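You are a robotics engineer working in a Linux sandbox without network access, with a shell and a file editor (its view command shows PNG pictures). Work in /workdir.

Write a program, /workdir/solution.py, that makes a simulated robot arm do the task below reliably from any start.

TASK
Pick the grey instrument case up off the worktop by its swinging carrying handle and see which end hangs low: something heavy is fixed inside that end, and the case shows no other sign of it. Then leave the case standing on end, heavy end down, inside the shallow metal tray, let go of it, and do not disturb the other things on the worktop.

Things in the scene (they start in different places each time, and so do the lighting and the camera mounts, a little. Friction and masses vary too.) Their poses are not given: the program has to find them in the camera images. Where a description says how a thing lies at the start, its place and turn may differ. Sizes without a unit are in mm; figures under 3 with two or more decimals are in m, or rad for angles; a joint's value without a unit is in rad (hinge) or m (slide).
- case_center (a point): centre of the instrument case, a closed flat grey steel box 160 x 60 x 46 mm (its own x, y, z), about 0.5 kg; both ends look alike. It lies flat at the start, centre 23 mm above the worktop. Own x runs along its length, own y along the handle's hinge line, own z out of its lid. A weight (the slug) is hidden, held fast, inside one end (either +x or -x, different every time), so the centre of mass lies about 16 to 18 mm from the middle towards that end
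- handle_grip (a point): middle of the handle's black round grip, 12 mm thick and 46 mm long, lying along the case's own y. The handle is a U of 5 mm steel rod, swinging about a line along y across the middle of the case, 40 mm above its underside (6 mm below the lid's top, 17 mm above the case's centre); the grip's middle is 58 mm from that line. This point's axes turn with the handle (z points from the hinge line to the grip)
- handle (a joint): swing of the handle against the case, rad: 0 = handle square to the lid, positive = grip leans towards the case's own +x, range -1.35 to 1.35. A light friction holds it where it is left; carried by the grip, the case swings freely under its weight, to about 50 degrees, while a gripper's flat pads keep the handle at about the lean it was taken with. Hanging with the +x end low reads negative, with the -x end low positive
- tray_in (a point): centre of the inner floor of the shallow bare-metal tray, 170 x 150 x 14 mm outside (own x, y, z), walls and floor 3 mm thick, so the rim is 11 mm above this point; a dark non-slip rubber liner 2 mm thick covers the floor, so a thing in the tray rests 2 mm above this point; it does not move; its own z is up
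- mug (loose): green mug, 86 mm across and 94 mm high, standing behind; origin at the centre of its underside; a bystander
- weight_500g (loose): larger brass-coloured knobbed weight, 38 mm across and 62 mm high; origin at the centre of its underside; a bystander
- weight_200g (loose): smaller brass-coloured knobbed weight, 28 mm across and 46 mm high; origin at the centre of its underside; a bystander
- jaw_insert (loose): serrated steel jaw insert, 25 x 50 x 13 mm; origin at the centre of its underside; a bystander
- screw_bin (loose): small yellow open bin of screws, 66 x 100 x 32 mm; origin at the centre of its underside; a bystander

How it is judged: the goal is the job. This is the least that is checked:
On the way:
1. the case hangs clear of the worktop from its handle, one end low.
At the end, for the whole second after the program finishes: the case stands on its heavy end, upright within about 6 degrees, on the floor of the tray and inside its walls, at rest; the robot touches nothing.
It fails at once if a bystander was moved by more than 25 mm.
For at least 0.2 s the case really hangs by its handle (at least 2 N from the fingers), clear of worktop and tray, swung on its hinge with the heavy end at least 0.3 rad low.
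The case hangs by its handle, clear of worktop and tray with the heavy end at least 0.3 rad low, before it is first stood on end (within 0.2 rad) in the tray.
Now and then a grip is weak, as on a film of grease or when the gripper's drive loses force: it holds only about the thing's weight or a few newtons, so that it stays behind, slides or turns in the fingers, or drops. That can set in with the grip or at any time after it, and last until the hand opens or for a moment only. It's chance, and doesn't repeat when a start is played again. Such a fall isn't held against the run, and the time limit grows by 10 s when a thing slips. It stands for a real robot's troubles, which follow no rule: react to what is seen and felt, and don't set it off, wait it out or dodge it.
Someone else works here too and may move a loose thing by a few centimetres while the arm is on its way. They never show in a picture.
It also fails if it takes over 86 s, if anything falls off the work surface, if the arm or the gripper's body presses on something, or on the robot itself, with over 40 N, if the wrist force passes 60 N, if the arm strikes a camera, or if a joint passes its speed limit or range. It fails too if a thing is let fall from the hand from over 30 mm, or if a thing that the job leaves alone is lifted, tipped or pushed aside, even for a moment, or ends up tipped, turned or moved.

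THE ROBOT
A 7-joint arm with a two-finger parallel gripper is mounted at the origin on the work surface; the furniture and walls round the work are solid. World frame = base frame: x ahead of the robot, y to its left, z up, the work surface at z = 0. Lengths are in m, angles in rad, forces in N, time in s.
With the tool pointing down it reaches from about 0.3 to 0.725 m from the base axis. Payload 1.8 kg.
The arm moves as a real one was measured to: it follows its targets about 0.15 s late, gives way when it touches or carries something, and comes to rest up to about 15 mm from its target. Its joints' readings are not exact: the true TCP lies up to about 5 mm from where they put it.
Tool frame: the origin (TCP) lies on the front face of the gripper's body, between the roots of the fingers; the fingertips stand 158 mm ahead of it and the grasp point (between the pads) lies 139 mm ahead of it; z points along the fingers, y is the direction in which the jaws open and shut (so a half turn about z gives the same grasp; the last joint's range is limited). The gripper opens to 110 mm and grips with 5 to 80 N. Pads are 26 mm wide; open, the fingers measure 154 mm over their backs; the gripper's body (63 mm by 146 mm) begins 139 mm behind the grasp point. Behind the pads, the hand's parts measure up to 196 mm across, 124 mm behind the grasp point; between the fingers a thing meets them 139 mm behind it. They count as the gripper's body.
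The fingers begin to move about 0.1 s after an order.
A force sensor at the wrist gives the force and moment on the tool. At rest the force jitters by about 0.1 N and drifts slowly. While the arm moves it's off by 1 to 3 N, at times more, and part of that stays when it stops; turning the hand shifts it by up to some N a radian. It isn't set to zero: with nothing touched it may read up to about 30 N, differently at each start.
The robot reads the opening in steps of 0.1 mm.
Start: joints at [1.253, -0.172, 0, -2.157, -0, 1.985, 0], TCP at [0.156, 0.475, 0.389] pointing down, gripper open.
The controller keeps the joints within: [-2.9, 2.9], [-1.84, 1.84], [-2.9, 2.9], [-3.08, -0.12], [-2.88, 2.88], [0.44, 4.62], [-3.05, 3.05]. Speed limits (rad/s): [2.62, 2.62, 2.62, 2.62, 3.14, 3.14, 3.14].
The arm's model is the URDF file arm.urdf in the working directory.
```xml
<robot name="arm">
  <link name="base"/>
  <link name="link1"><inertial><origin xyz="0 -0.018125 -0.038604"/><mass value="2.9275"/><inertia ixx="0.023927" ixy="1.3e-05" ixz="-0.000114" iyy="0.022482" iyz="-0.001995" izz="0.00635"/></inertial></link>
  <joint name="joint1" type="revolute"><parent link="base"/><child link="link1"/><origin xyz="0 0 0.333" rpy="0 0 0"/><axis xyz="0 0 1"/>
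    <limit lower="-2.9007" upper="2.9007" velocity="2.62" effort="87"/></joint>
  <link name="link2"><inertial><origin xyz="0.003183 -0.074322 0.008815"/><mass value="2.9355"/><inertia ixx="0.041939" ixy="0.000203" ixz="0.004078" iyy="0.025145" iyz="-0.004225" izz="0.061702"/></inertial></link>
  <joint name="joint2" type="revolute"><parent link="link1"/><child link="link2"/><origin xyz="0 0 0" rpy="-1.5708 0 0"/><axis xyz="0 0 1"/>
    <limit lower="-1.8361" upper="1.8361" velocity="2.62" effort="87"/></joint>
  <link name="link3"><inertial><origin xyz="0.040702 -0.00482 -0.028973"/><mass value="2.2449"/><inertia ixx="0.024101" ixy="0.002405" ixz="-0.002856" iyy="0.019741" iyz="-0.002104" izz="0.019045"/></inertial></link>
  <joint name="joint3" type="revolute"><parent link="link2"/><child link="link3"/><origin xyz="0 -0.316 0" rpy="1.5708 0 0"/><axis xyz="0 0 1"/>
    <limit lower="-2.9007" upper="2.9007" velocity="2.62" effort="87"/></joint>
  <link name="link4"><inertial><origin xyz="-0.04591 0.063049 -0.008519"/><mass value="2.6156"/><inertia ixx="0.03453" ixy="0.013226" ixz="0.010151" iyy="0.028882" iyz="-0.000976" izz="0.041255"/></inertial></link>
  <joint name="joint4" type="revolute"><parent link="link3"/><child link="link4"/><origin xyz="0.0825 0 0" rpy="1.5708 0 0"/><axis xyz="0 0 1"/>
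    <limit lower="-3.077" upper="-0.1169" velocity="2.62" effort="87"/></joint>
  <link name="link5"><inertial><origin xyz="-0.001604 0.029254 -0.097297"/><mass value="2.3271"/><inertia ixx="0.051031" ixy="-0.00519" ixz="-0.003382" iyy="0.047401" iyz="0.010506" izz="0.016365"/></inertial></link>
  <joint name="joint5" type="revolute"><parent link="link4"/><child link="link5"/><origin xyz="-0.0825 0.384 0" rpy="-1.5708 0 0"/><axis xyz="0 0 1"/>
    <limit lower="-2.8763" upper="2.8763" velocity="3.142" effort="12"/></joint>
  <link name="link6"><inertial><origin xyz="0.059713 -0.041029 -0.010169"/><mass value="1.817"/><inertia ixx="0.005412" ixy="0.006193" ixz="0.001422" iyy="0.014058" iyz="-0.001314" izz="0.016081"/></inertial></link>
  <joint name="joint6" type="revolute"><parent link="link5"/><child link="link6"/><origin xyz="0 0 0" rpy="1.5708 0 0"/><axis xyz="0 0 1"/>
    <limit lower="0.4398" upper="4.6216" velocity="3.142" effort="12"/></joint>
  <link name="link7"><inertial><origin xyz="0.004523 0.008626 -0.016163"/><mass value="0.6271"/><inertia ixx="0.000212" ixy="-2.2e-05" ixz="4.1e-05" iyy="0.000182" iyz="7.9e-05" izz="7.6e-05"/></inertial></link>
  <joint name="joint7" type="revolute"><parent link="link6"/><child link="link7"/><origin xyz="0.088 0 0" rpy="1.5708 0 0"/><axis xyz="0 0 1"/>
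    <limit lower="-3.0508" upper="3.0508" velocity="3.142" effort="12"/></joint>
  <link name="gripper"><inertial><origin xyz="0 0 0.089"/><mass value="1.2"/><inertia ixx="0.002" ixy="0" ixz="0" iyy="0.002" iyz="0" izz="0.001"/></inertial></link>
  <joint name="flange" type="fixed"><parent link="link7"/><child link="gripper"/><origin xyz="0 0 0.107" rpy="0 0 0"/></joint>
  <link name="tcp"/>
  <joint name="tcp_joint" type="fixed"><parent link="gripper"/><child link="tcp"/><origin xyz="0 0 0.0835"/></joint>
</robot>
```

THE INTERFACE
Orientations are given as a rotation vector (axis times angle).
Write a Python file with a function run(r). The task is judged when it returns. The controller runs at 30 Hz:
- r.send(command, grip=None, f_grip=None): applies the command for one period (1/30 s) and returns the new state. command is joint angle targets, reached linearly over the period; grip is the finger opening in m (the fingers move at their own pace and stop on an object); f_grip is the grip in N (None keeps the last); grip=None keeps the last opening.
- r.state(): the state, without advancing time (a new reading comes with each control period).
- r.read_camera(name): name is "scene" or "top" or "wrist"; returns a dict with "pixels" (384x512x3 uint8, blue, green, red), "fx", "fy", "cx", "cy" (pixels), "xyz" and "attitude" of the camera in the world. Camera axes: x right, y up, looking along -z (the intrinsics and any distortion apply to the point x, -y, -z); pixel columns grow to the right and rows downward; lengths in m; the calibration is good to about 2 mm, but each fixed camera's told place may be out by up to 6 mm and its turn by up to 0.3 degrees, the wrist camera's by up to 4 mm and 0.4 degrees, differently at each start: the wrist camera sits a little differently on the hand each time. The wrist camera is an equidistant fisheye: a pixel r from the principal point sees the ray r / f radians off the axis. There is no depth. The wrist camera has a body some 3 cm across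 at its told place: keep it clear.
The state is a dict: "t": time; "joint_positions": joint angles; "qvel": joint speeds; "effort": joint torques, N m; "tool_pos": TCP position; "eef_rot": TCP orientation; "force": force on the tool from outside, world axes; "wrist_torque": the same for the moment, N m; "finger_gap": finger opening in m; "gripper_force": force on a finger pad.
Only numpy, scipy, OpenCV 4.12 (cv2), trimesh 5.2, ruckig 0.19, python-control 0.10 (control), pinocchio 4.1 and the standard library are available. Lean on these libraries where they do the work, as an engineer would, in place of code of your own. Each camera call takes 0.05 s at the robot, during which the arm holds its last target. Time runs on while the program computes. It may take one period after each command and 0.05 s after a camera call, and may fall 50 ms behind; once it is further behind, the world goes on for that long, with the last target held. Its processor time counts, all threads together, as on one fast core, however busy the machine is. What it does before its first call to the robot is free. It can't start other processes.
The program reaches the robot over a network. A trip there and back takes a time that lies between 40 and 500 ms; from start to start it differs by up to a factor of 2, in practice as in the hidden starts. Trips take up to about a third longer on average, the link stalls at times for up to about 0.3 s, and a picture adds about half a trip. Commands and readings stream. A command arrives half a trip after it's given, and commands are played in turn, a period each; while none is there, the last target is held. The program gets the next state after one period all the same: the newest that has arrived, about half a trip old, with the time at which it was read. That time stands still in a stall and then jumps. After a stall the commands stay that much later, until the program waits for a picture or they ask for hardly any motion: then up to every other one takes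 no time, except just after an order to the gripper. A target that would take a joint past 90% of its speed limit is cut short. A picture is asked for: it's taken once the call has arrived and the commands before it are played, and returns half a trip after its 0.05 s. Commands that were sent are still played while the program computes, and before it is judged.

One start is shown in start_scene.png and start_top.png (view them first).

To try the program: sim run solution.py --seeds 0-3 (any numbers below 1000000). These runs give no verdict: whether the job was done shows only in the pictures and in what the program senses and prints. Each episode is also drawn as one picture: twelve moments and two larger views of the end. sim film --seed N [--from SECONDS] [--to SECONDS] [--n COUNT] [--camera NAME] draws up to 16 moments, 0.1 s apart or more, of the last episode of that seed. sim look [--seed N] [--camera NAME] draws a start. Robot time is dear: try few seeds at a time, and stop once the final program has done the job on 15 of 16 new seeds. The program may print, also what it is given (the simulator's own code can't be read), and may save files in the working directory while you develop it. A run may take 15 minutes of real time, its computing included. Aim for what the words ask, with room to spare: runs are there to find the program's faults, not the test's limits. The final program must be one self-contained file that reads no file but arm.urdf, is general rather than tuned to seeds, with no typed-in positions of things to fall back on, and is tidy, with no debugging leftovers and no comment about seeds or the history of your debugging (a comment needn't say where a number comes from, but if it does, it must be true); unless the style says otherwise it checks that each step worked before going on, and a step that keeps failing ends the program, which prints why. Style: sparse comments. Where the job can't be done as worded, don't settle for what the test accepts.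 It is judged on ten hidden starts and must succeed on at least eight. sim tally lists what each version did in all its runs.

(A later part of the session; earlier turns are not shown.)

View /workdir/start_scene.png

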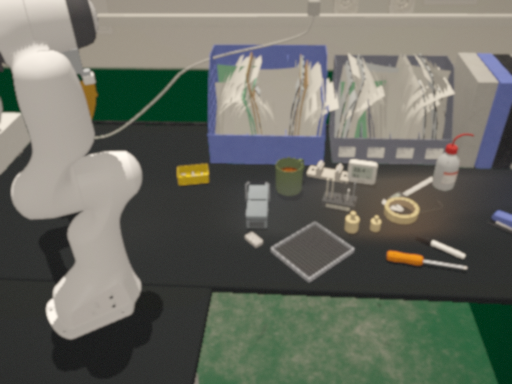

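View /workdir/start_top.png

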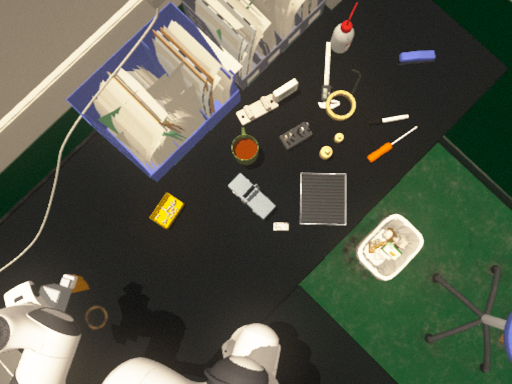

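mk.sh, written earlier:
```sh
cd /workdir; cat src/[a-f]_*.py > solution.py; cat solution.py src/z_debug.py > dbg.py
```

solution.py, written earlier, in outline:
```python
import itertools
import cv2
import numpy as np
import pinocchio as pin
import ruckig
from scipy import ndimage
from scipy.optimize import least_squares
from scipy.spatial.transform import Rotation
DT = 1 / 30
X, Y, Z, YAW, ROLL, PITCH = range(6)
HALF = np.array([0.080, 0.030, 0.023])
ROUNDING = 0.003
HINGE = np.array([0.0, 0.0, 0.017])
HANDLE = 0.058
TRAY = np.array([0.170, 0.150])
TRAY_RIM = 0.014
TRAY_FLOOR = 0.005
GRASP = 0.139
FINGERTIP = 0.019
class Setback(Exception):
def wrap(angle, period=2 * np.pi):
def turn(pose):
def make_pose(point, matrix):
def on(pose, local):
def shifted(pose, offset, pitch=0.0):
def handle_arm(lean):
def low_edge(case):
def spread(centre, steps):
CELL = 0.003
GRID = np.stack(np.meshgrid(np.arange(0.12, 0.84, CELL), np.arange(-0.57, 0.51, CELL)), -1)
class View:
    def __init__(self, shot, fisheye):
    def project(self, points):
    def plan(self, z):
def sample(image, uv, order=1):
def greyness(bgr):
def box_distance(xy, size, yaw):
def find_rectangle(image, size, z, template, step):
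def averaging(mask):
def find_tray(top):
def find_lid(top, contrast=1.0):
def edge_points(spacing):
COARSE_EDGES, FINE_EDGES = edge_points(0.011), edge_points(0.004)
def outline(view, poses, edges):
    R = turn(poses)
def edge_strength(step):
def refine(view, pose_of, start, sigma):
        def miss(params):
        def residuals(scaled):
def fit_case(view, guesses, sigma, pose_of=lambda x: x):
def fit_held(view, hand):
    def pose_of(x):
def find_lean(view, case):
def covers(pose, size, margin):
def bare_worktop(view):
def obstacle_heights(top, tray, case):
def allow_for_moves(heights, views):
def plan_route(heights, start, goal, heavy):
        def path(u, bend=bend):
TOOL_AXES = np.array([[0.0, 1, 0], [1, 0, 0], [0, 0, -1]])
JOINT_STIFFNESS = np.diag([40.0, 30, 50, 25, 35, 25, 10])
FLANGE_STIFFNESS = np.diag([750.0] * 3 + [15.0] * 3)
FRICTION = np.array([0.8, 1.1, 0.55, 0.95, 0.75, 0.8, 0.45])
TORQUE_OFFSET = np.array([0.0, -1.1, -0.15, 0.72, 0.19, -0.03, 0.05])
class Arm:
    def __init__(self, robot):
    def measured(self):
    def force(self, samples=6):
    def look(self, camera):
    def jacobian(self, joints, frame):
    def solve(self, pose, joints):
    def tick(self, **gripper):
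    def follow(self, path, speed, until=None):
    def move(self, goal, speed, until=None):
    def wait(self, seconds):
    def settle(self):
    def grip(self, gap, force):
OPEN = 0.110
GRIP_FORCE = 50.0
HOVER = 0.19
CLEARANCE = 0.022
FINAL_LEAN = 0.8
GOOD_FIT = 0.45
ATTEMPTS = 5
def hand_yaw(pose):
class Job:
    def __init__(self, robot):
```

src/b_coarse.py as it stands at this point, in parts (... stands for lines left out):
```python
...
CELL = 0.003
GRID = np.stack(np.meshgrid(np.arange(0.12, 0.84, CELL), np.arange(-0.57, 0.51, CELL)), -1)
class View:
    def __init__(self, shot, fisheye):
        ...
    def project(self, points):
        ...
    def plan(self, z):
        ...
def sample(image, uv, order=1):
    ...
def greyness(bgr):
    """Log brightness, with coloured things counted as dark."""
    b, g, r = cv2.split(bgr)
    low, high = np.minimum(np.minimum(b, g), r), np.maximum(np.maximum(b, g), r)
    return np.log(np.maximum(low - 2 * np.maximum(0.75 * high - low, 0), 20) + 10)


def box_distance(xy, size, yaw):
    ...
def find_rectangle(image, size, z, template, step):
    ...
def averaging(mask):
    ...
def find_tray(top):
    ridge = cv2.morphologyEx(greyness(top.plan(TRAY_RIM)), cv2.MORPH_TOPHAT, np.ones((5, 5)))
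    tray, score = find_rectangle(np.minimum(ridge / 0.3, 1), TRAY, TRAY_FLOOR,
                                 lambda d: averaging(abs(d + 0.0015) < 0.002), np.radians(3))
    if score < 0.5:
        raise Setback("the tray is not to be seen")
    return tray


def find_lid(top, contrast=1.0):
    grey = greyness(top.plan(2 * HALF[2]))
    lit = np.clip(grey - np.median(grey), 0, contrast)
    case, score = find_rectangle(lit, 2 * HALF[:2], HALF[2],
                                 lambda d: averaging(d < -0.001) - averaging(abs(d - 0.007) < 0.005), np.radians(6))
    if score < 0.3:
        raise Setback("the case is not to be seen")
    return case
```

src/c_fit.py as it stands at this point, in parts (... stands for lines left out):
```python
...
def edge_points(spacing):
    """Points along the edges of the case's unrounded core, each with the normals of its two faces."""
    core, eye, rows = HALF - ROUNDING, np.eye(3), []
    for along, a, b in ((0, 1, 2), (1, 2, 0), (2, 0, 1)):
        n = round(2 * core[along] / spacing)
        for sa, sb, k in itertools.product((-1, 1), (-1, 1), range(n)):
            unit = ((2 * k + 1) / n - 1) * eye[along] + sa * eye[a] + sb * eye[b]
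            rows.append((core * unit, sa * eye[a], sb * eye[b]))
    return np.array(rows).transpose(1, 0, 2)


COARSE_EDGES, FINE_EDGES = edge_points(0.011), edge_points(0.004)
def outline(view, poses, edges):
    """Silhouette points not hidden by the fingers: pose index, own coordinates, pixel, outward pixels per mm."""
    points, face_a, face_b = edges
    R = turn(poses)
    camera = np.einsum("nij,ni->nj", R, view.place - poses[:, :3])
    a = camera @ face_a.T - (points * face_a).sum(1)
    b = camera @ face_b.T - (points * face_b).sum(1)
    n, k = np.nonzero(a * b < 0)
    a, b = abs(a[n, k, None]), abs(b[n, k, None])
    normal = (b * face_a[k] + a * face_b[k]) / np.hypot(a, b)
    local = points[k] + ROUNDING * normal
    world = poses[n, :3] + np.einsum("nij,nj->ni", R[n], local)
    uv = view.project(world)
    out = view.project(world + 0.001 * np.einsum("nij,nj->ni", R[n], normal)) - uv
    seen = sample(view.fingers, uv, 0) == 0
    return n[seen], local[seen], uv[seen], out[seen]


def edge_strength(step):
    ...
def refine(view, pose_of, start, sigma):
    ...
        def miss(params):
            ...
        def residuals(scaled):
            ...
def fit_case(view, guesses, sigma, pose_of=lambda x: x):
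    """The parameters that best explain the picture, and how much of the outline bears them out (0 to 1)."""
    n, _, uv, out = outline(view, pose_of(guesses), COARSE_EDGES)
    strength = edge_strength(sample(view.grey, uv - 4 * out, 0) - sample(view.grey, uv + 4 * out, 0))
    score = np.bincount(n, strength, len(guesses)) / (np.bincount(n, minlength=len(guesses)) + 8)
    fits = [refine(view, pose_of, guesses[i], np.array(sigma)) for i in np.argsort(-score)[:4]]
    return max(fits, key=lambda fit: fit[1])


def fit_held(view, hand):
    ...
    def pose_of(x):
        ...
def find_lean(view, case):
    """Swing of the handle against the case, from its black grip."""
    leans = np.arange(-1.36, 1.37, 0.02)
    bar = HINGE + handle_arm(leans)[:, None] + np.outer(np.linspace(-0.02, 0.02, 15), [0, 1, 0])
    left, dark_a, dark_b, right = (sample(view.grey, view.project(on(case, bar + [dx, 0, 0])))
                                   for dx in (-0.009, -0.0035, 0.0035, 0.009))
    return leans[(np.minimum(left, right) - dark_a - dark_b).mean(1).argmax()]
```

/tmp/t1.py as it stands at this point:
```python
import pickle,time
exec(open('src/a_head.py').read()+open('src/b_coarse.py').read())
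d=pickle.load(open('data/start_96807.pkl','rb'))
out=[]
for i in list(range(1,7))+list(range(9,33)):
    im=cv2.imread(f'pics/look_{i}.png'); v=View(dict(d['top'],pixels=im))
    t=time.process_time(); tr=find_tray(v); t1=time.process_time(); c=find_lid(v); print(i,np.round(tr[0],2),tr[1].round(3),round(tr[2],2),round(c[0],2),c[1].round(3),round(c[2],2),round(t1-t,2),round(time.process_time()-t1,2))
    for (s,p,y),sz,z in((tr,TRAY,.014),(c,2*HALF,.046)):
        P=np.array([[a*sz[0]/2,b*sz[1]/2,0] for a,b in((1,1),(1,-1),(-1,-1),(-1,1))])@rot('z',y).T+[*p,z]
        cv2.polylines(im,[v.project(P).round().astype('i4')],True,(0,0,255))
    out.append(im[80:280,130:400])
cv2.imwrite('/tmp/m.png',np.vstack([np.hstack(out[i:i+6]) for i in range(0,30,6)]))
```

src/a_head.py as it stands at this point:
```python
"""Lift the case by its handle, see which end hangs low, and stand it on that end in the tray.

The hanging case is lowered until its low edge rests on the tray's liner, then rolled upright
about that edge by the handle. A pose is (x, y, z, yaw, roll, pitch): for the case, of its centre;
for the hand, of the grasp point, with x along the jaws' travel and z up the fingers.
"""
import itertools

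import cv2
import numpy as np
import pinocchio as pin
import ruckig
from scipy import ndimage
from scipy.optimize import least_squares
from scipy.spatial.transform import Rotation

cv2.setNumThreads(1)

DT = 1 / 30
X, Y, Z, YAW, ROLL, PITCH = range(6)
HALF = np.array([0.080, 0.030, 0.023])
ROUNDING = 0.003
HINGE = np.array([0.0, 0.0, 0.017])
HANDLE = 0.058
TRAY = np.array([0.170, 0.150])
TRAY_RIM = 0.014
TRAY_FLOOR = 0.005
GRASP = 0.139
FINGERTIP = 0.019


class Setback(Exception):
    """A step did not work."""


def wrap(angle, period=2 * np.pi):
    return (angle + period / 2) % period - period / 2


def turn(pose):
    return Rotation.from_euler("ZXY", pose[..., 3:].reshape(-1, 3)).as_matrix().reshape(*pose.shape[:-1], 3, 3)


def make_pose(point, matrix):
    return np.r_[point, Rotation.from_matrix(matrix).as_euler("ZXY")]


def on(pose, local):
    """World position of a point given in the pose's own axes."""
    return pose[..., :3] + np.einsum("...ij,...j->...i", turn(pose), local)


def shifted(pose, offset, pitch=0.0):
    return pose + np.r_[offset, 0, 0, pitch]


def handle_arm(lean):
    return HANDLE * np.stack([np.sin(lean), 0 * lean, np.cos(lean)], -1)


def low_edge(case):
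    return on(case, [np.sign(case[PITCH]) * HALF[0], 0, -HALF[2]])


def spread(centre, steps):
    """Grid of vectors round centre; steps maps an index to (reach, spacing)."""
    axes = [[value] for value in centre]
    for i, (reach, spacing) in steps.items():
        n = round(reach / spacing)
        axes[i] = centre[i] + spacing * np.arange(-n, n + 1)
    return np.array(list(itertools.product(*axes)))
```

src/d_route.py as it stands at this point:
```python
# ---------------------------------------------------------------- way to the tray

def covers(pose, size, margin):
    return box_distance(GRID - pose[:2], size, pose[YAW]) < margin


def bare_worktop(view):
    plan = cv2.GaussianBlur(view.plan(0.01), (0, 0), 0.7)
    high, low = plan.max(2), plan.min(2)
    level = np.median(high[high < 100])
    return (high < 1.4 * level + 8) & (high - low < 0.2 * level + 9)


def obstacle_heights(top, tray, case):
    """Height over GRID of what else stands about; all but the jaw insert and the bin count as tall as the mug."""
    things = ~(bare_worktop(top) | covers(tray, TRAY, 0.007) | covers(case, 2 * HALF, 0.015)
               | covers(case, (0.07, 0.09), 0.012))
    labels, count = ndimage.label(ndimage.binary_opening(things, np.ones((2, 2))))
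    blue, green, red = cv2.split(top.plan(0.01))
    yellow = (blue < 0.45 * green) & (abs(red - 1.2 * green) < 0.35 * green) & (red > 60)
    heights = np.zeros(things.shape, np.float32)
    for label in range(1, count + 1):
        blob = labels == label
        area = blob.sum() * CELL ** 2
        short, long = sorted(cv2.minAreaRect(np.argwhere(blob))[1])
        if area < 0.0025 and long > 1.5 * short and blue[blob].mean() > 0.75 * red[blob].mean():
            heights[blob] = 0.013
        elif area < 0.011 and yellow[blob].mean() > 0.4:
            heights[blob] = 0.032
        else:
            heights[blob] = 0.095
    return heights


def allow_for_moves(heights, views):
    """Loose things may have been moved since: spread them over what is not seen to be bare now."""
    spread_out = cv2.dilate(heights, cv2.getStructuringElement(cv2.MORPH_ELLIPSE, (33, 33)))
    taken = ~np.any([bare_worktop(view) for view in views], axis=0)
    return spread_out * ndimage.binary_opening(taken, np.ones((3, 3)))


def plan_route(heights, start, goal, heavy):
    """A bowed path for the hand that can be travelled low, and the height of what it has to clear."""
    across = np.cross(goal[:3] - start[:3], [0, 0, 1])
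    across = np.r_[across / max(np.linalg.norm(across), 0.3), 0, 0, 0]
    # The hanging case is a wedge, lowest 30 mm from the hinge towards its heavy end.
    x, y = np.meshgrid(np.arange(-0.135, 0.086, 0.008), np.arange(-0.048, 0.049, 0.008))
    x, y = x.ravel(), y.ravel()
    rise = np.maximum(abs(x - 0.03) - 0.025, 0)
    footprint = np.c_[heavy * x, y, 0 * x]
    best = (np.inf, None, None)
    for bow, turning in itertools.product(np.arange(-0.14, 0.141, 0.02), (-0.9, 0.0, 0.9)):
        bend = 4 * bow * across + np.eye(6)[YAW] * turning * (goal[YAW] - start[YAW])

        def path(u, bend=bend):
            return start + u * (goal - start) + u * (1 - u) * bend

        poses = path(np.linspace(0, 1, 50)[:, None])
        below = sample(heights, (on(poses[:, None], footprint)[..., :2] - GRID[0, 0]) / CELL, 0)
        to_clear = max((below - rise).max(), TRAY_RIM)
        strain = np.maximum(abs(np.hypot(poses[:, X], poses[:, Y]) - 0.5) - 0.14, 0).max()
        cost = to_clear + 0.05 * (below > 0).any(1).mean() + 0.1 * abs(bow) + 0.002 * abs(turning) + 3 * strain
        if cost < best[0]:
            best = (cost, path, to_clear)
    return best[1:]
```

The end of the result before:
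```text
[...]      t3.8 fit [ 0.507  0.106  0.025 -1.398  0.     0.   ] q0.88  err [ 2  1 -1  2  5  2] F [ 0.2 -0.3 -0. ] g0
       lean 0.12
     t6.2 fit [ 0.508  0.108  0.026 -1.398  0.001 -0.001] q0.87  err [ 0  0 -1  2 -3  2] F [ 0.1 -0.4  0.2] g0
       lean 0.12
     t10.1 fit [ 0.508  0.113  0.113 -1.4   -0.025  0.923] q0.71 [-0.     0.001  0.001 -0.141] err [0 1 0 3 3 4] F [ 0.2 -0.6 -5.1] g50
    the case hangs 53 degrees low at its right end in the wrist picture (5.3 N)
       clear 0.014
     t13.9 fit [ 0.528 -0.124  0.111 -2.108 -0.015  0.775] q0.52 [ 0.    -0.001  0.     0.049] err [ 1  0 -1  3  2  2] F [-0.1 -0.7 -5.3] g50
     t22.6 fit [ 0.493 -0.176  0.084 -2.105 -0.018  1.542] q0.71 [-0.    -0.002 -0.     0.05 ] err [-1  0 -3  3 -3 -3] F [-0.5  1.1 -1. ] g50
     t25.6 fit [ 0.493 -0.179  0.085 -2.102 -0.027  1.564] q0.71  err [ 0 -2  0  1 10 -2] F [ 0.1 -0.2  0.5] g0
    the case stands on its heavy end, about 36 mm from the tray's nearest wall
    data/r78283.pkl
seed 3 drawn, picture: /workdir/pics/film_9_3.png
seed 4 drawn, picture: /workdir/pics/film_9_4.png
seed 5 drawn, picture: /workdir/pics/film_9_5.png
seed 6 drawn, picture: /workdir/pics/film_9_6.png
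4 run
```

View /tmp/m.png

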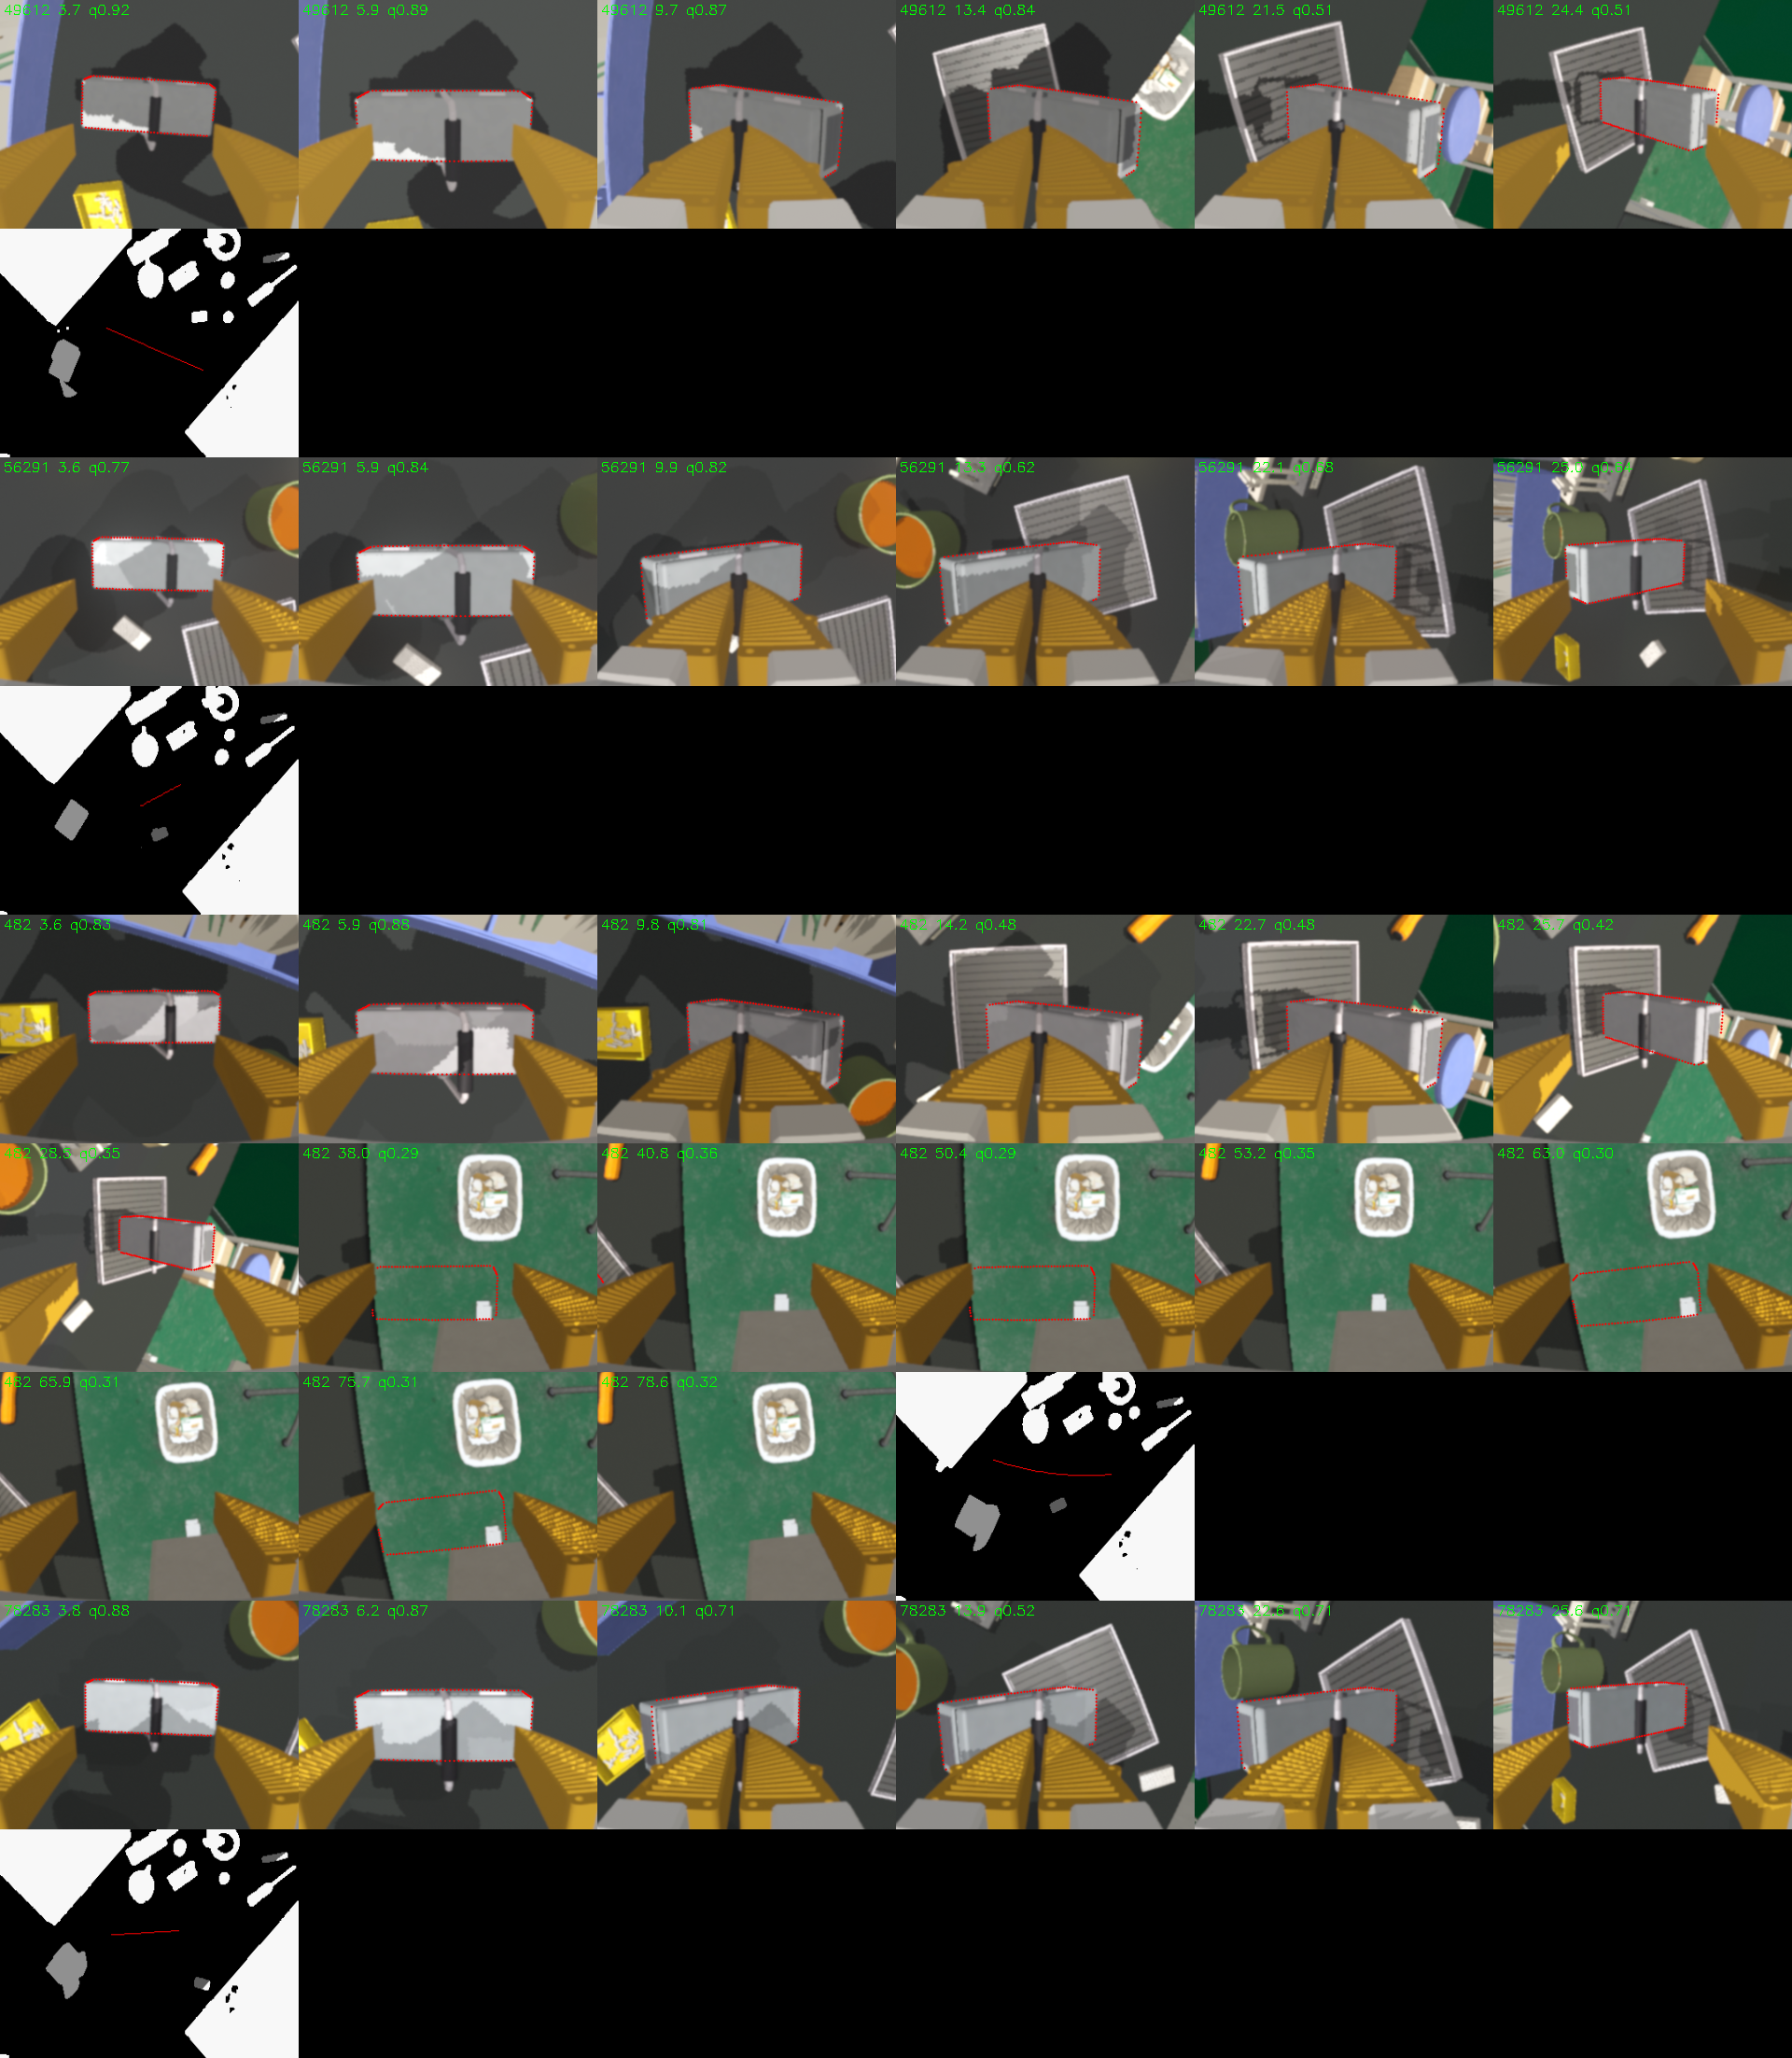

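```bash
cd /workdir; cat > /tmp/t4.py <<'E'
import pickle,sys; sys.path.insert(0,'.')
from solution import *
out=[];lab=[]
for n,k in((482,3),(482,4),(482,5),(78283,2),(78283,3),(49612,5)):
    L=pickle.load(open(f'data/r{n}.pkl','rb'));i,p,q,*_=L['fits'][k];s=L['shots'][i][1]
    out.append(cv2.resize(s['pixels'][120:280,150:363],None,fx=3,fy=3,interpolation=cv2.INTER_CUBIC))
for n,k in((49612,2),(26600,2),(9662,2)):
    L=pickle.load(open(f'data/r{n}.pkl','rb'));i,p,q,*_=L['fits'][k];s=L['shots'][i][1];v=View(s,True)
    y,z=np.meshgrid((np.arange(639)-320)*.000125,(240-np.arange(480))*.000125)
    o=cv2.remap(s['pixels'],v.project(on(p,np.dstack([0*y-.08*np.sign(p[5]),y,z]))).astype('f4'),None,1);o=cv2.convertScaleAbs(o,alpha=1.5);o[::80]=(0,0,255);o[:,::80]=(0,0,255);lab.append(o)
cv2.imwrite('/tmp/m.png',np.vstack([np.hstack(out[:3]),np.hstack(out[3:]),np.hstack(lab)]))
L=pickle.load(open('data/r482.pkl','rb'));T=[s[1]['pixels'] for s in L['shots'] if s[0]=='top']
cv2.imwrite('/tmp/m2.png',np.hstack([T[0],T[2],cv2.convertScaleAbs(cv2.absdiff(T[0],T[2]),alpha=5)]))
E
python3 /tmp/t4.py
```

View /tmp/m.png

View /tmp/m2.png

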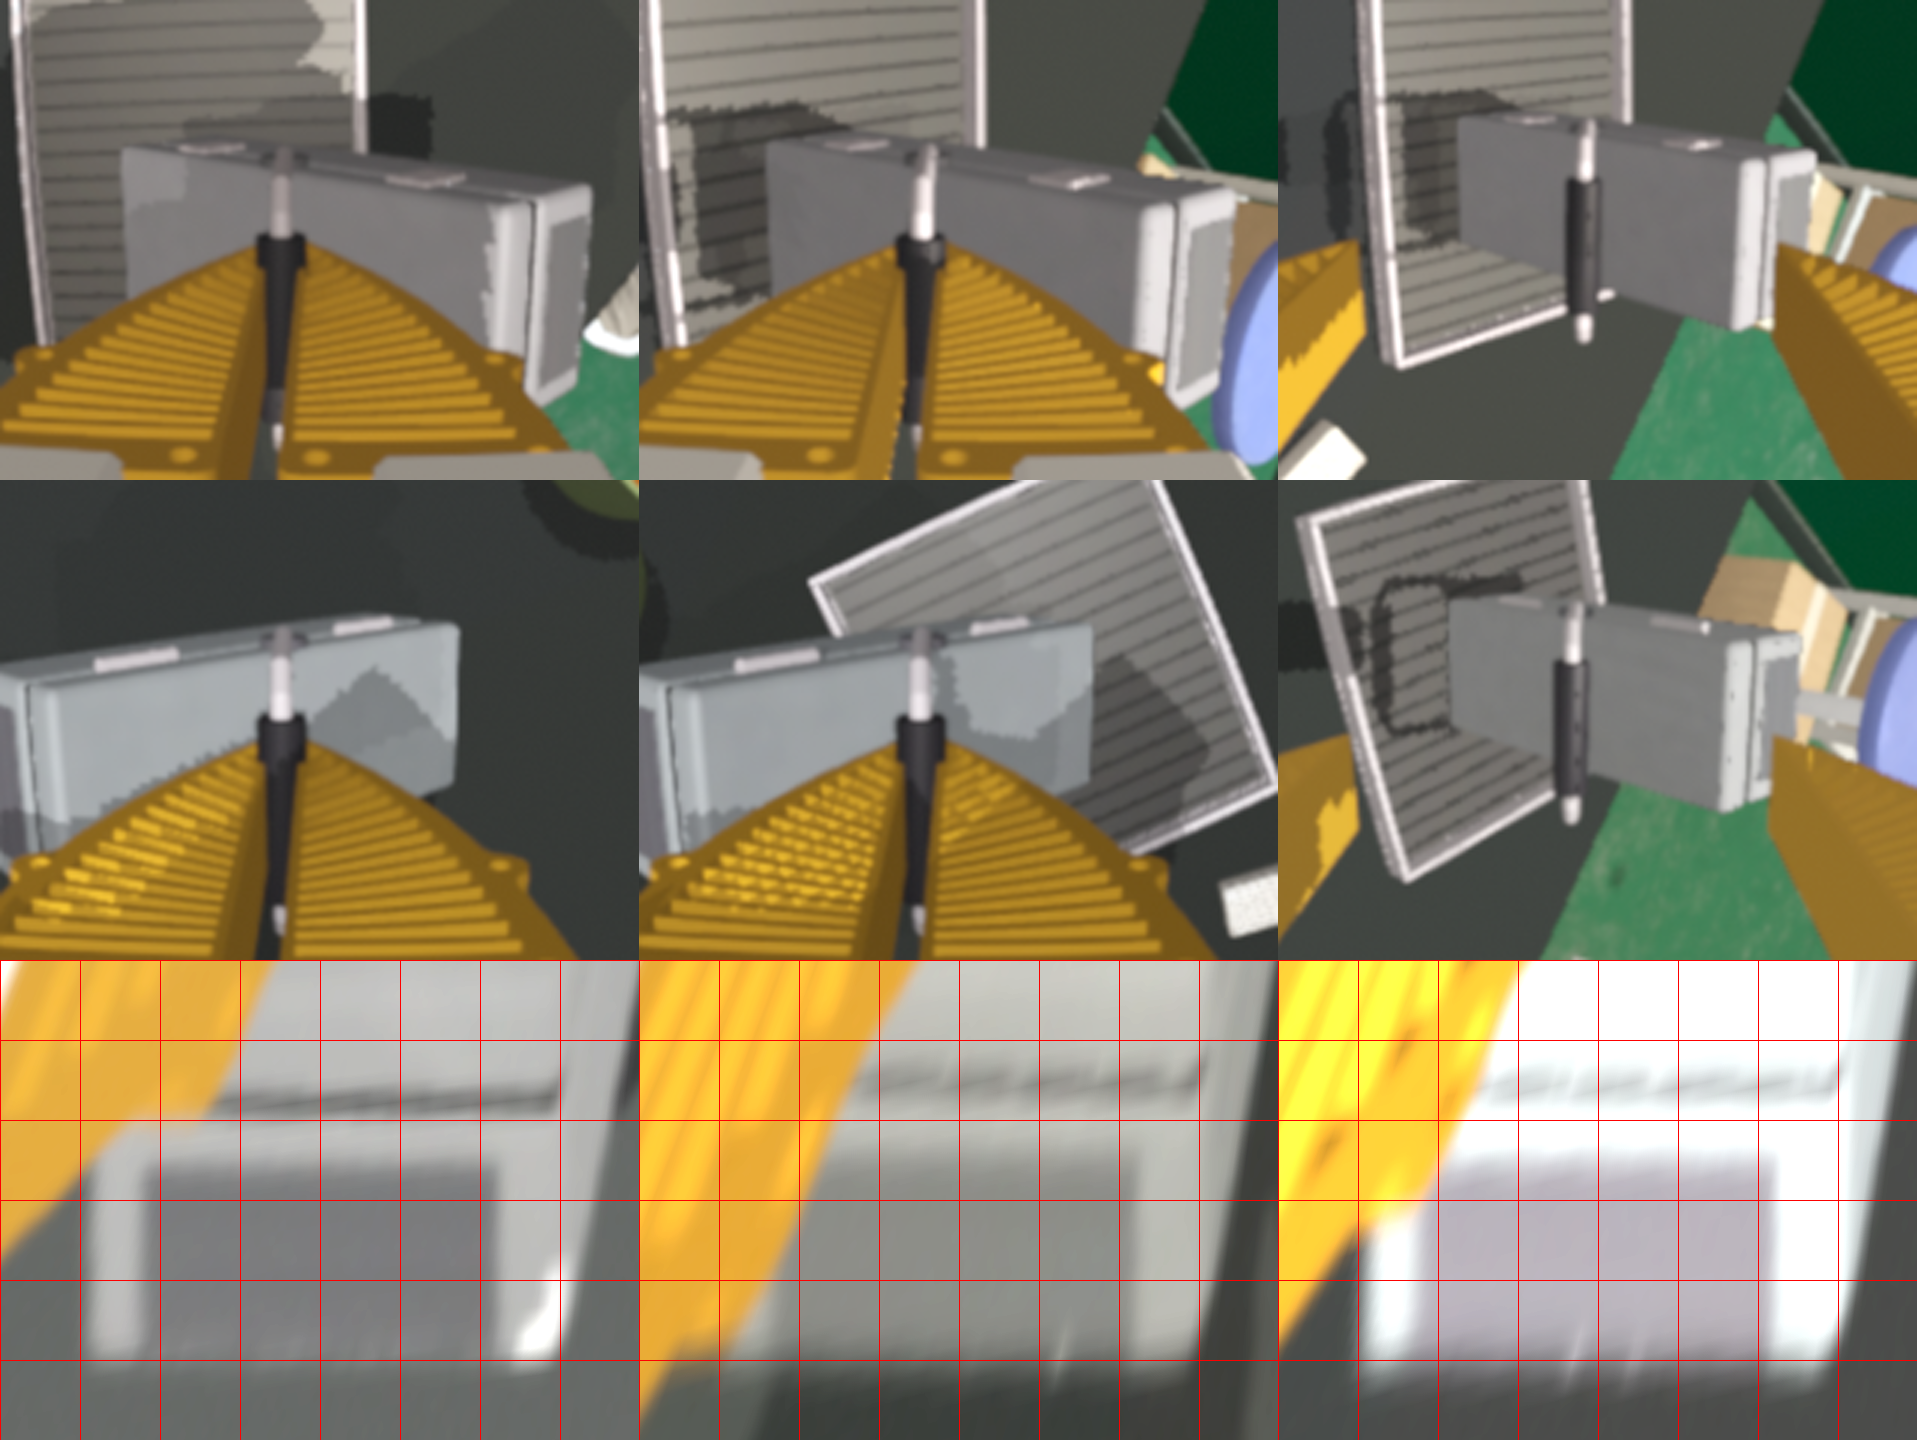

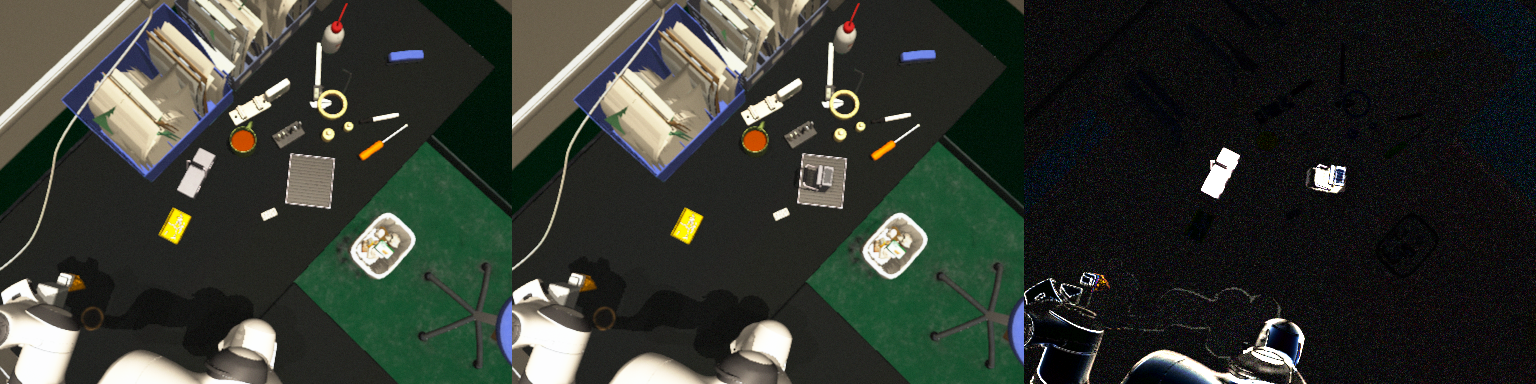

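```bash
cd /workdir; cat > src/b_coarse.py <<'E'
# ---------------------------------------------------------------- pictures

CELL = 0.003
GRID = np.stack(np.meshgrid(np.arange(0.12, 0.84, CELL), np.arange(-0.57, 0.51, CELL)), -1)


class View:
    def __init__(self, shot, fisheye):
        self.pixels = shot["pixels"]
        self.image = self.pixels.astype(np.float32)
        self.focal = np.array([shot["fx"], shot["fy"]])
        self.centre = np.array([shot["cx"], shot["cy"]])
        self.place = np.array(shot["xyz"], float)
        self.axes = Rotation.from_rotvec(shot["attitude"]).as_matrix() * [1, -1, -1]
        self.fisheye = fisheye

    @cached_property
    def features(self):
        """Log brightness, two tints, and how ribbed the surface is, as the tray's liner is."""
        logs = np.log(cv2.GaussianBlur(self.image, (0, 0), 0.6) + 10)
        blue, green, red = cv2.split(cv2.medianBlur(logs, 3))
        bright = logs.mean(2)
        smooth = cv2.morphologyEx(bright, cv2.MORPH_CLOSE, np.ones((5, 5)))
        ribs = cv2.morphologyEx(np.clip(2 * (smooth - bright - 0.03), 0, 0.15), cv2.MORPH_CLOSE, disc(13))
        ribs = cv2.blur(cv2.morphologyEx(ribs, cv2.MORPH_OPEN, disc(7)), (3, 3))
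        return np.dstack([smooth, 1.5 * (blue - red), 2 * green - blue - red, ribs])

    @cached_property
    def fingers(self):
        orange = cv2.inRange(cv2.cvtColor(self.pixels, cv2.COLOR_BGR2HSV), (10, 120, 50), (24, 255, 255))
        return cv2.dilate(orange, disc(9))

    def project(self, points):
        p = (points - self.place) @ self.axes
        if not self.fisheye:
            return self.centre + self.focal * p[..., :2] / p[..., 2:]
        off_axis = np.hypot(p[..., :1], p[..., 1:2]) + 1e-12
        return self.centre + self.focal * p[..., :2] / off_axis * np.arctan2(off_axis, p[..., 2:])

    def plan(self, z, image=None):
        """The picture, or an image made from it, laid out on GRID at height z."""
        uv = self.project(np.dstack([GRID, np.full(GRID.shape[:2], z)])).astype(np.float32)
        if image is None:
            return cv2.remap(self.image, uv, None, cv2.INTER_LINEAR, borderValue=(255, 255, 255))
        return cv2.remap(image, uv, None, cv2.INTER_LINEAR)


def disc(size):
    return cv2.getStructuringElement(cv2.MORPH_ELLIPSE, (size, size))


def nearest(image, uv):
    column, row = np.moveaxis(np.rint(uv).astype(int), -1, 0)
    return image[row.clip(0, image.shape[0] - 1), column.clip(0, image.shape[1] - 1)]


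def greyness(bgr):
    """Log brightness, with coloured things counted as dark."""
    low, high = bgr.min(2), bgr.max(2)
    return np.log(np.maximum(low - 2 * np.maximum(0.75 * high - low, 0), 20) + 10)


def box_distance(xy, size, yaw):
    c, s = np.cos(yaw), np.sin(yaw)
    x, y = xy[..., 0], xy[..., 1]
    return np.maximum(abs(c * x + s * y) - size[0] / 2, abs(c * y - s * x) - size[1] / 2)


def find_rectangle(image, size, template, step):
    """Best place and score of a template, given as a function of the distance to a rectangle."""
    n = int((np.hypot(*size) / 2 + 0.02) / CELL)
    patch = np.stack(np.meshgrid(*[np.arange(-n, n + 1) * CELL] * 2), -1)
    in_reach = abs(np.linalg.norm(GRID, axis=-1) - 0.5) < 0.24
    best, best_score = None, -np.inf
    for yaw in np.arange(0, np.pi, step):
        kernel = template(box_distance(patch, size, yaw)).astype(np.float32)
        score = np.where(in_reach, cv2.filter2D(image, -1, kernel), -np.inf)
        cell = np.unravel_index(score.argmax(), score.shape)
        if score[cell] > best_score:
            best, best_score = np.r_[GRID[cell], 0, yaw, 0, 0], score[cell]
    return best, best_score


def rim_template(distance):
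    rim = abs(distance + 0.0015) < 0.002
    return rim / rim.sum()


def face_template(distance):
    face, surround = distance < -0.001, abs(distance - 0.007) < 0.005
    return face / face.sum() - surround / surround.sum()


def find_tray(top):
    ridge = cv2.morphologyEx(greyness(top.plan(TRAY_RIM)), cv2.MORPH_TOPHAT, np.ones((5, 5)))
    tray, score = find_rectangle(np.minimum(ridge / 0.3, 1), TRAY, rim_template, 0.05)
    if score < 0.5:
        raise Setback("the tray is not to be seen")
    return shifted(tray, [0, 0, TRAY_FLOOR])


def find_lid(top):
    grey = greyness(top.plan(2 * HALF[Z]))
    case, score = find_rectangle(np.clip(grey - np.median(grey), 0, 1), 2 * HALF[:2], face_template, 0.1)
    if score < 0.4:
        raise Setback("the case is not to be seen")
    return shifted(case, [0, 0, HALF[Z]])


def silhouette(view, case):
    hull = cv2.convexHull(np.rint(view.project(on(case, CORNERS))).astype(np.int32))
    return cv2.fillConvexPoly(np.zeros(view.image.shape[:2], np.uint8), hull, 1) > 0


def case_pixels(view, first_view, first_case):
    """How surely each pixel shows the case: it is grey, and either changed or showed the case at first."""
    difference = abs(np.log((view.image + 20) / (first_view.image + 20)))
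    changed = np.clip((cv2.blur(difference.mean(2), (3, 3)) - 0.03) / 0.04, 0, 1)
    grey = greyness(view.image)
    worktop = np.median(view.plan(0, grey))
    return np.maximum(changed, silhouette(view, first_case)) * np.clip((grey - worktop - 0.15) / 0.2, 0, 1)


def find_again(views, first_views, first_case):
    """The case, lying or on end, from what has changed in the top and the scene picture."""
    masks = [case_pixels(view, first, first_case) for view, first in zip(views, first_views)]

    def solid(z):
        return np.min([view.plan(z, mask) for view, mask in zip(views, masks)], axis=0)

    def agreement(case):
        return np.concatenate([2 * mask[silhouette(view, case)] - 1 for view, mask in zip(views, masks)])

    lid = views[0].plan(2 * HALF[Z], masks[0]) + solid(0.035)
    end = views[0].plan(2 * HALF[X], masks[0]) + solid(0.05) + solid(0.1) + solid(0.15)
    lying = shifted(find_rectangle(lid, 2 * HALF[[X, Y]], face_template, 0.1)[0], [0, 0, HALF[Z]])
    standing = shifted(find_rectangle(end, 2 * HALF[[Z, Y]], face_template, 0.15)[0],
                       [0, 0, TRAY_FLOOR + HALF[X]], np.pi / 2)
    case = max(lying, standing, key=lambda case: agreement(case).sum())
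    if agreement(case).mean() < 0.1:
        raise Setback("the case is not to be seen")
    return case


E
cat > src/c_fit.py <<'E'
# ---------------------------------------------------------------- outline of the case in the wrist picture

def edge_points(spacing):
    """Points along the edges of the case's unrounded core, each with the normals of its two faces."""
    core, eye, rows = HALF - ROUNDING, np.eye(3), []
    for along, a, b in ((X, Y, Z), (Y, Z, X), (Z, X, Y)):
        n = round(2 * core[along] / spacing)
        for sa, sb, k in itertools.product((-1, 1), (-1, 1), range(n)):
            unit = ((2 * k + 1) / n - 1) * eye[along] + sa * eye[a] + sb * eye[b]
            rows.append((core * unit, sa * eye[a], sb * eye[b]))
    return np.array(rows).transpose(1, 0, 2)


COARSE_EDGES, FINE_EDGES = edge_points(0.011), edge_points(0.004)


def outline(view, poses, edges):
    """Silhouette points not hidden by the fingers: pose index, own coordinates, pixel, outward pixels per mm."""
    points, face_a, face_b = edges
    R = turn(poses)
    camera = np.einsum("nij,ni->nj", R, view.place - poses[:, :3])
    a = camera @ face_a.T - (points * face_a).sum(1)
    b = camera @ face_b.T - (points * face_b).sum(1)
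    n, k = np.nonzero(a * b < 0)
    a, b = abs(a[n, k, None]), abs(b[n, k, None])
    normal = (b * face_a[k] + a * face_b[k]) / np.hypot(a, b)
    local = points[k] + ROUNDING * normal
    world = poses[n, :3] + np.einsum("nij,nj->ni", R[n], local)
    uv = view.project(world)
    out = view.project(world + 0.001 * np.einsum("nij,nj->ni", R[n], normal)) - uv
    seen = nearest(view.fingers, uv) == 0
    return n[seen], local[seen], uv[seen], out[seen]


def edge_strength(inside, outside):
    """The case is smooth and grey, and mostly, but not always, brighter than what is behind it."""
    step = inside - outside
    plain = np.clip(2 - np.hypot(inside[..., 1], inside[..., 2]) / 0.35, 0.2, 1) * (1 - 2 * inside[..., 3])
    return np.tanh(np.linalg.norm(step, axis=-1) / 0.2) * plain * (0.85 + 0.15 * np.tanh(step[..., 0] / 0.3))


def refine(view, pose_of, start, sigma):
    x = start
    for reach in (7, 4, 3):
        _, local, uv, out = outline(view, pose_of(x)[None], FINE_EDGES)
        if len(local) < 25:
            return x, 0.0
        out /= np.linalg.norm(out, axis=1, keepdims=True)
        offsets = np.arange(-reach - 1.5, reach + 1.6, 0.5)
        probes = (uv[:, None] + offsets[:, None] * out[:, None]).astype(np.float32)
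        profile = cv2.remap(view.features, probes, None, cv2.INTER_LINEAR, borderMode=cv2.BORDER_REPLICATE)
        slope = np.linalg.norm(profile[:, 1:-5] - profile[:, 5:-1], axis=-1) * np.exp(profile[:, 3:-3, 0])
        peak = slope >= ndimage.maximum_filter1d(slope, 5, axis=1)
        strength = edge_strength(profile[:, :-6], profile[:, 6:]) * peak
        offsets = offsets[3:-3]
        best = (strength * np.exp(-0.5 * (offsets / reach) ** 2)).argmax(1)
        weight = strength[np.arange(len(best)), best]
        target = uv + offsets[best, None] * out

        def miss(params):
            return ((view.project(on(pose_of(params), local)) - target) * out).sum(1)

        def residuals(scaled):
            return np.r_[weight * 2 * np.arctan(miss(start + scaled * sigma) / 2), scaled]

        x = start + sigma * least_squares(residuals, (x - start) / sigma, max_nfev=5).x
    return x, float(np.sum(weight * np.exp(-0.3 * miss(x) ** 2)) / (len(weight) + 4))


def fit_case(view, guesses, sigma, pose_of=lambda x: x):
    """The parameters that best explain the picture, and how much of the outline bears them out (0 to 1)."""
    poses = pose_of(guesses)
    n, _, uv, out = outline(view, poses, COARSE_EDGES)
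    strength = edge_strength(nearest(view.features, uv - 3.5 * out), nearest(view.features, uv + 3.5 * out))
    score = np.bincount(n, strength, len(guesses)) / (np.bincount(n, minlength=len(guesses)) + 8)
    corners = view.project(on(poses[:, None], CORNERS))
    fits = []
    for _ in range(6):
        best = score.argmax()
        fits.append(refine(view, pose_of, guesses[best], np.array(sigma)))
        score[abs(corners - corners[best]).max((1, 2)) < 7] = 0
    return max(fits, key=lambda fit: fit[1])


def fit_held(view, hand):
    """Pose of the case whose handle is in the hand, and the fit's quality."""
    lean = 6

    def pose_of(x):
        hinge = np.concatenate([on(hand, x[..., :3] - handle_arm(x[..., lean])), hand[3:] + x[..., 3:6]], -1)
        return np.concatenate([on(hinge, -HINGE), hinge[..., 3:]], -1)

    guesses = spread(np.zeros(7), {Y: (0.005, 0.005), PITCH: (1.54, 0.07), lean: (0.8, 0.08)})
    guesses = guesses[abs(guesses[:, PITCH] - guesses[:, lean]) < 1.4]
    x, quality = fit_case(view, guesses, [0.002, 0.005, 0.003, 0.02, 0.03, 0.2, 0.2], pose_of)
    return pose_of(x), quality


def find_lean(view, case):
    """Swing of the handle against the case, from its black grip."""
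    leans = np.arange(-1.36, 1.37, 0.02)
    bar = HINGE + handle_arm(leans)[:, None] + np.outer(np.linspace(-0.005, 0.02, 10), [0, 1, 0])
    left, dark_a, dark_b, right = (nearest(view.features[..., 0], view.project(on(case, bar + [dx, 0, 0]))).mean(1)
                                   for dx in (-0.009, -0.0035, 0.0035, 0.009))
    beside, dark = np.minimum(left, right), (dark_a + dark_b) / 2
    best = (beside - 2 * dark).argmax()
    if beside[best] - dark[best] < 0.25:
        raise Setback("the handle is not to be seen on top of the case")
    return leans[best]


E
python3 - <<'E'
s=open('src/a_head.py').read()
s=s.replace("import itertools\n","import itertools\nfrom functools import cached_property\n").replace("ROUNDING =","CORNERS = HALF * list(itertools.product((-1, 1), repeat=3))\nROUNDING =")
open('src/a_head.py','w').write(s)
s=open('src/d_route.py').read()
s=s.replace("cv2.getStructuringElement(cv2.MORPH_ELLIPSE, (33, 33))","disc(33)").replace("sample(heights,","nearest(heights,").replace("/ CELL, 0)","/ CELL)").replace("long > 1.5 * short","long > 1.35 * short")
open('src/d_route.py','w').write(s)
E
sh mk.sh; cat > /tmp/t5.py <<'E'
import pickle,sys,time; sys.path.insert(0,'.')
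from solution import *
np.set_printoptions(precision=3,suppress=True,linewidth=200)
out=[]
for n in (482,78283,49612,26600,9662,56291):
    L=pickle.load(open(f'data/r{n}.pkl','rb'))
    for k,(i,p0,q0,g,s) in enumerate(L['fits'][:5]):
        _,shot,hand,_=L['shots'][i];v=View(shot,True);t=time.process_time()
        if len(g)==7:
            p,q=fit_held(v,hand); d=(hand[:3]-on(p,HINGE))@turn(hand)
        else: p,q=fit_case(v,spread(g,{X: (0.06, 0.006), Y: (0.06, 0.006), YAW: (0.5, 0.1)}),s);d=find_lean(v,p)
        print(n,k,'%.2f %.2f'%(q0,q),p-p0,d,'%.2fs'%(time.process_time()-t))
L=pickle.load(open(f'data/r482.pkl','rb'))
for k in (7,9):
    i,p0,q0,g,s=L['fits'][k];_,shot,hand,_=L['shots'][i];v=View(shot,True);print('neg',fit_held(v,hand)[1],fit_case(v,spread(g,{X: (0.06, 0.006), Y: (0.06, 0.006), YAW: (0.5, 0.1)}),s)[1])
E
OMP_NUM_THREADS=1 python3 /tmp/t5.py
```

```text
482 0 0.83 0.82 [-0.    -0.    -0.001 -0.001 -0.003  0.   ] 0.3000000000000014 0.42s
482 1 0.88 0.89 [-0.    -0.    -0.     0.    -0.001 -0.   ] 0.3200000000000014 0.38s
482 2 0.81 0.85 [-0.     0.     0.     0.001 -0.001 -0.003] [ 0.    -0.     0.055] 0.28s
482 3 0.48 0.53 [ 0.     0.    -0.     0.001  0.002 -0.003] [-0.     0.001  0.056] 0.28s
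482 4 0.48 0.58 [-0.001 -0.001 -0.001  0.012  0.015  0.007] [-0.001 -0.001  0.055] 0.28s
78283 0 0.88 0.89 [-0.     0.    -0.001  0.    -0.001 -0.   ] 0.12000000000000122 0.30s
78283 1 0.87 0.88 [-0.     0.    -0.001  0.001 -0.     0.   ] 0.14000000000000123 0.32s
78283 2 0.71 0.77 [-0.003  0.009 -0.003  0.012  0.029 -0.172] [0.003 0.    0.058] 0.30s
78283 3 0.52 0.59 [ 0.     0.    -0.002  0.001  0.001 -0.009] [0.003 0.001 0.059] 0.25s
78283 4 0.71 0.71 [ 0.     0.001 -0.001 -0.001  0.005  0.001] [0.003 0.002 0.059] 0.29s
49612 0 0.92 0.92 [-0.     0.    -0.001 -0.    -0.001 -0.   ] 0.16000000000000125 0.35s
49612 1 0.89 0.90 [-0.     0.    -0.001 -0.    -0.    -0.   ] 0.16000000000000125 0.32s
49612 2 0.87 0.88 [-0.     0.     0.     0.002  0.001 -0.003] [0.    0.001 0.056] 0.27s
49612 3 0.84 0.82 [ 0.     0.    -0.    -0.003 -0.004 -0.003] [0.001 0.001 0.056] 0.25s
49612 4 0.51 0.60 [ 0.001  0.003 -0.     0.011 -0.004 -0.037] [-0.     0.001  0.057] 0.28s
26600 0 0.92 0.92 [-0.     0.    -0.001  0.001 -0.001  0.   ] 0.040000000000001146 0.32s
26600 1 0.92 0.91 [-0. -0. -0.  0. -0.  0.] 0.040000000000001146 0.33s
26600 2 0.95 0.93 [-0.     0.    -0.    -0.     0.001 -0.   ] [0.003 0.001 0.058] 0.27s
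26600 3 0.66 0.70 [ 0.006  0.006  0.006  0.009 -0.058  0.41 ] [ 0.007 -0.001  0.058] 0.28s
26600 4 0.74 0.76 [ 0.     0.    -0.001 -0.003 -0.001  0.004] [0.004 0.002 0.059] 0.27s
9662 0 0.91 0.91 [-0.    -0.    -0.001 -0.    -0.001  0.   ] -0.3199999999999992 0.35s
9662 1 0.93 0.91 [-0.     0.    -0.001  0.    -0.001 -0.   ] -0.3399999999999992 0.37s
9662 2 0.95 0.93 [ 0.    -0.     0.     0.001 -0.005  0.008] [0.001 0.001 0.056] 0.28s
9662 3 0.64 0.70 [-0.     0.     0.    -0.001  0.02   0.002] [0.001 0.    0.056] 0.28s
9662 4 0.71 0.73 [-0.    -0.001  0.     0.007 -0.002  0.01 ] [0.001 0.002 0.056] 0.28s
56291 0 0.77 0.80 [-0.    -0.    -0.001 -0.001 -0.001  0.   ] 0.26000000000000134 0.34s
56291 1 0.84 0.86 [-0.    -0.    -0.001  0.001 -0.     0.   ] 0.26000000000000134 0.34s
56291 2 0.82 0.80 [-0.    -0.    -0.001  0.     0.    -0.008] [ 0.002 -0.     0.059] 0.29s
56291 3 0.62 0.66 [-0.     0.    -0.001 -0.003  0.006 -0.009] [ 0.002 -0.     0.058] 0.27s
56291 4 0.68 0.71 [-0.     0.    -0.    -0.003  0.003  0.004] [0.002 0.    0.058] 0.25s
neg 0.23056220087702978 0.24943729247961854
neg 0.22554478239062037 0.2541326381322288
```

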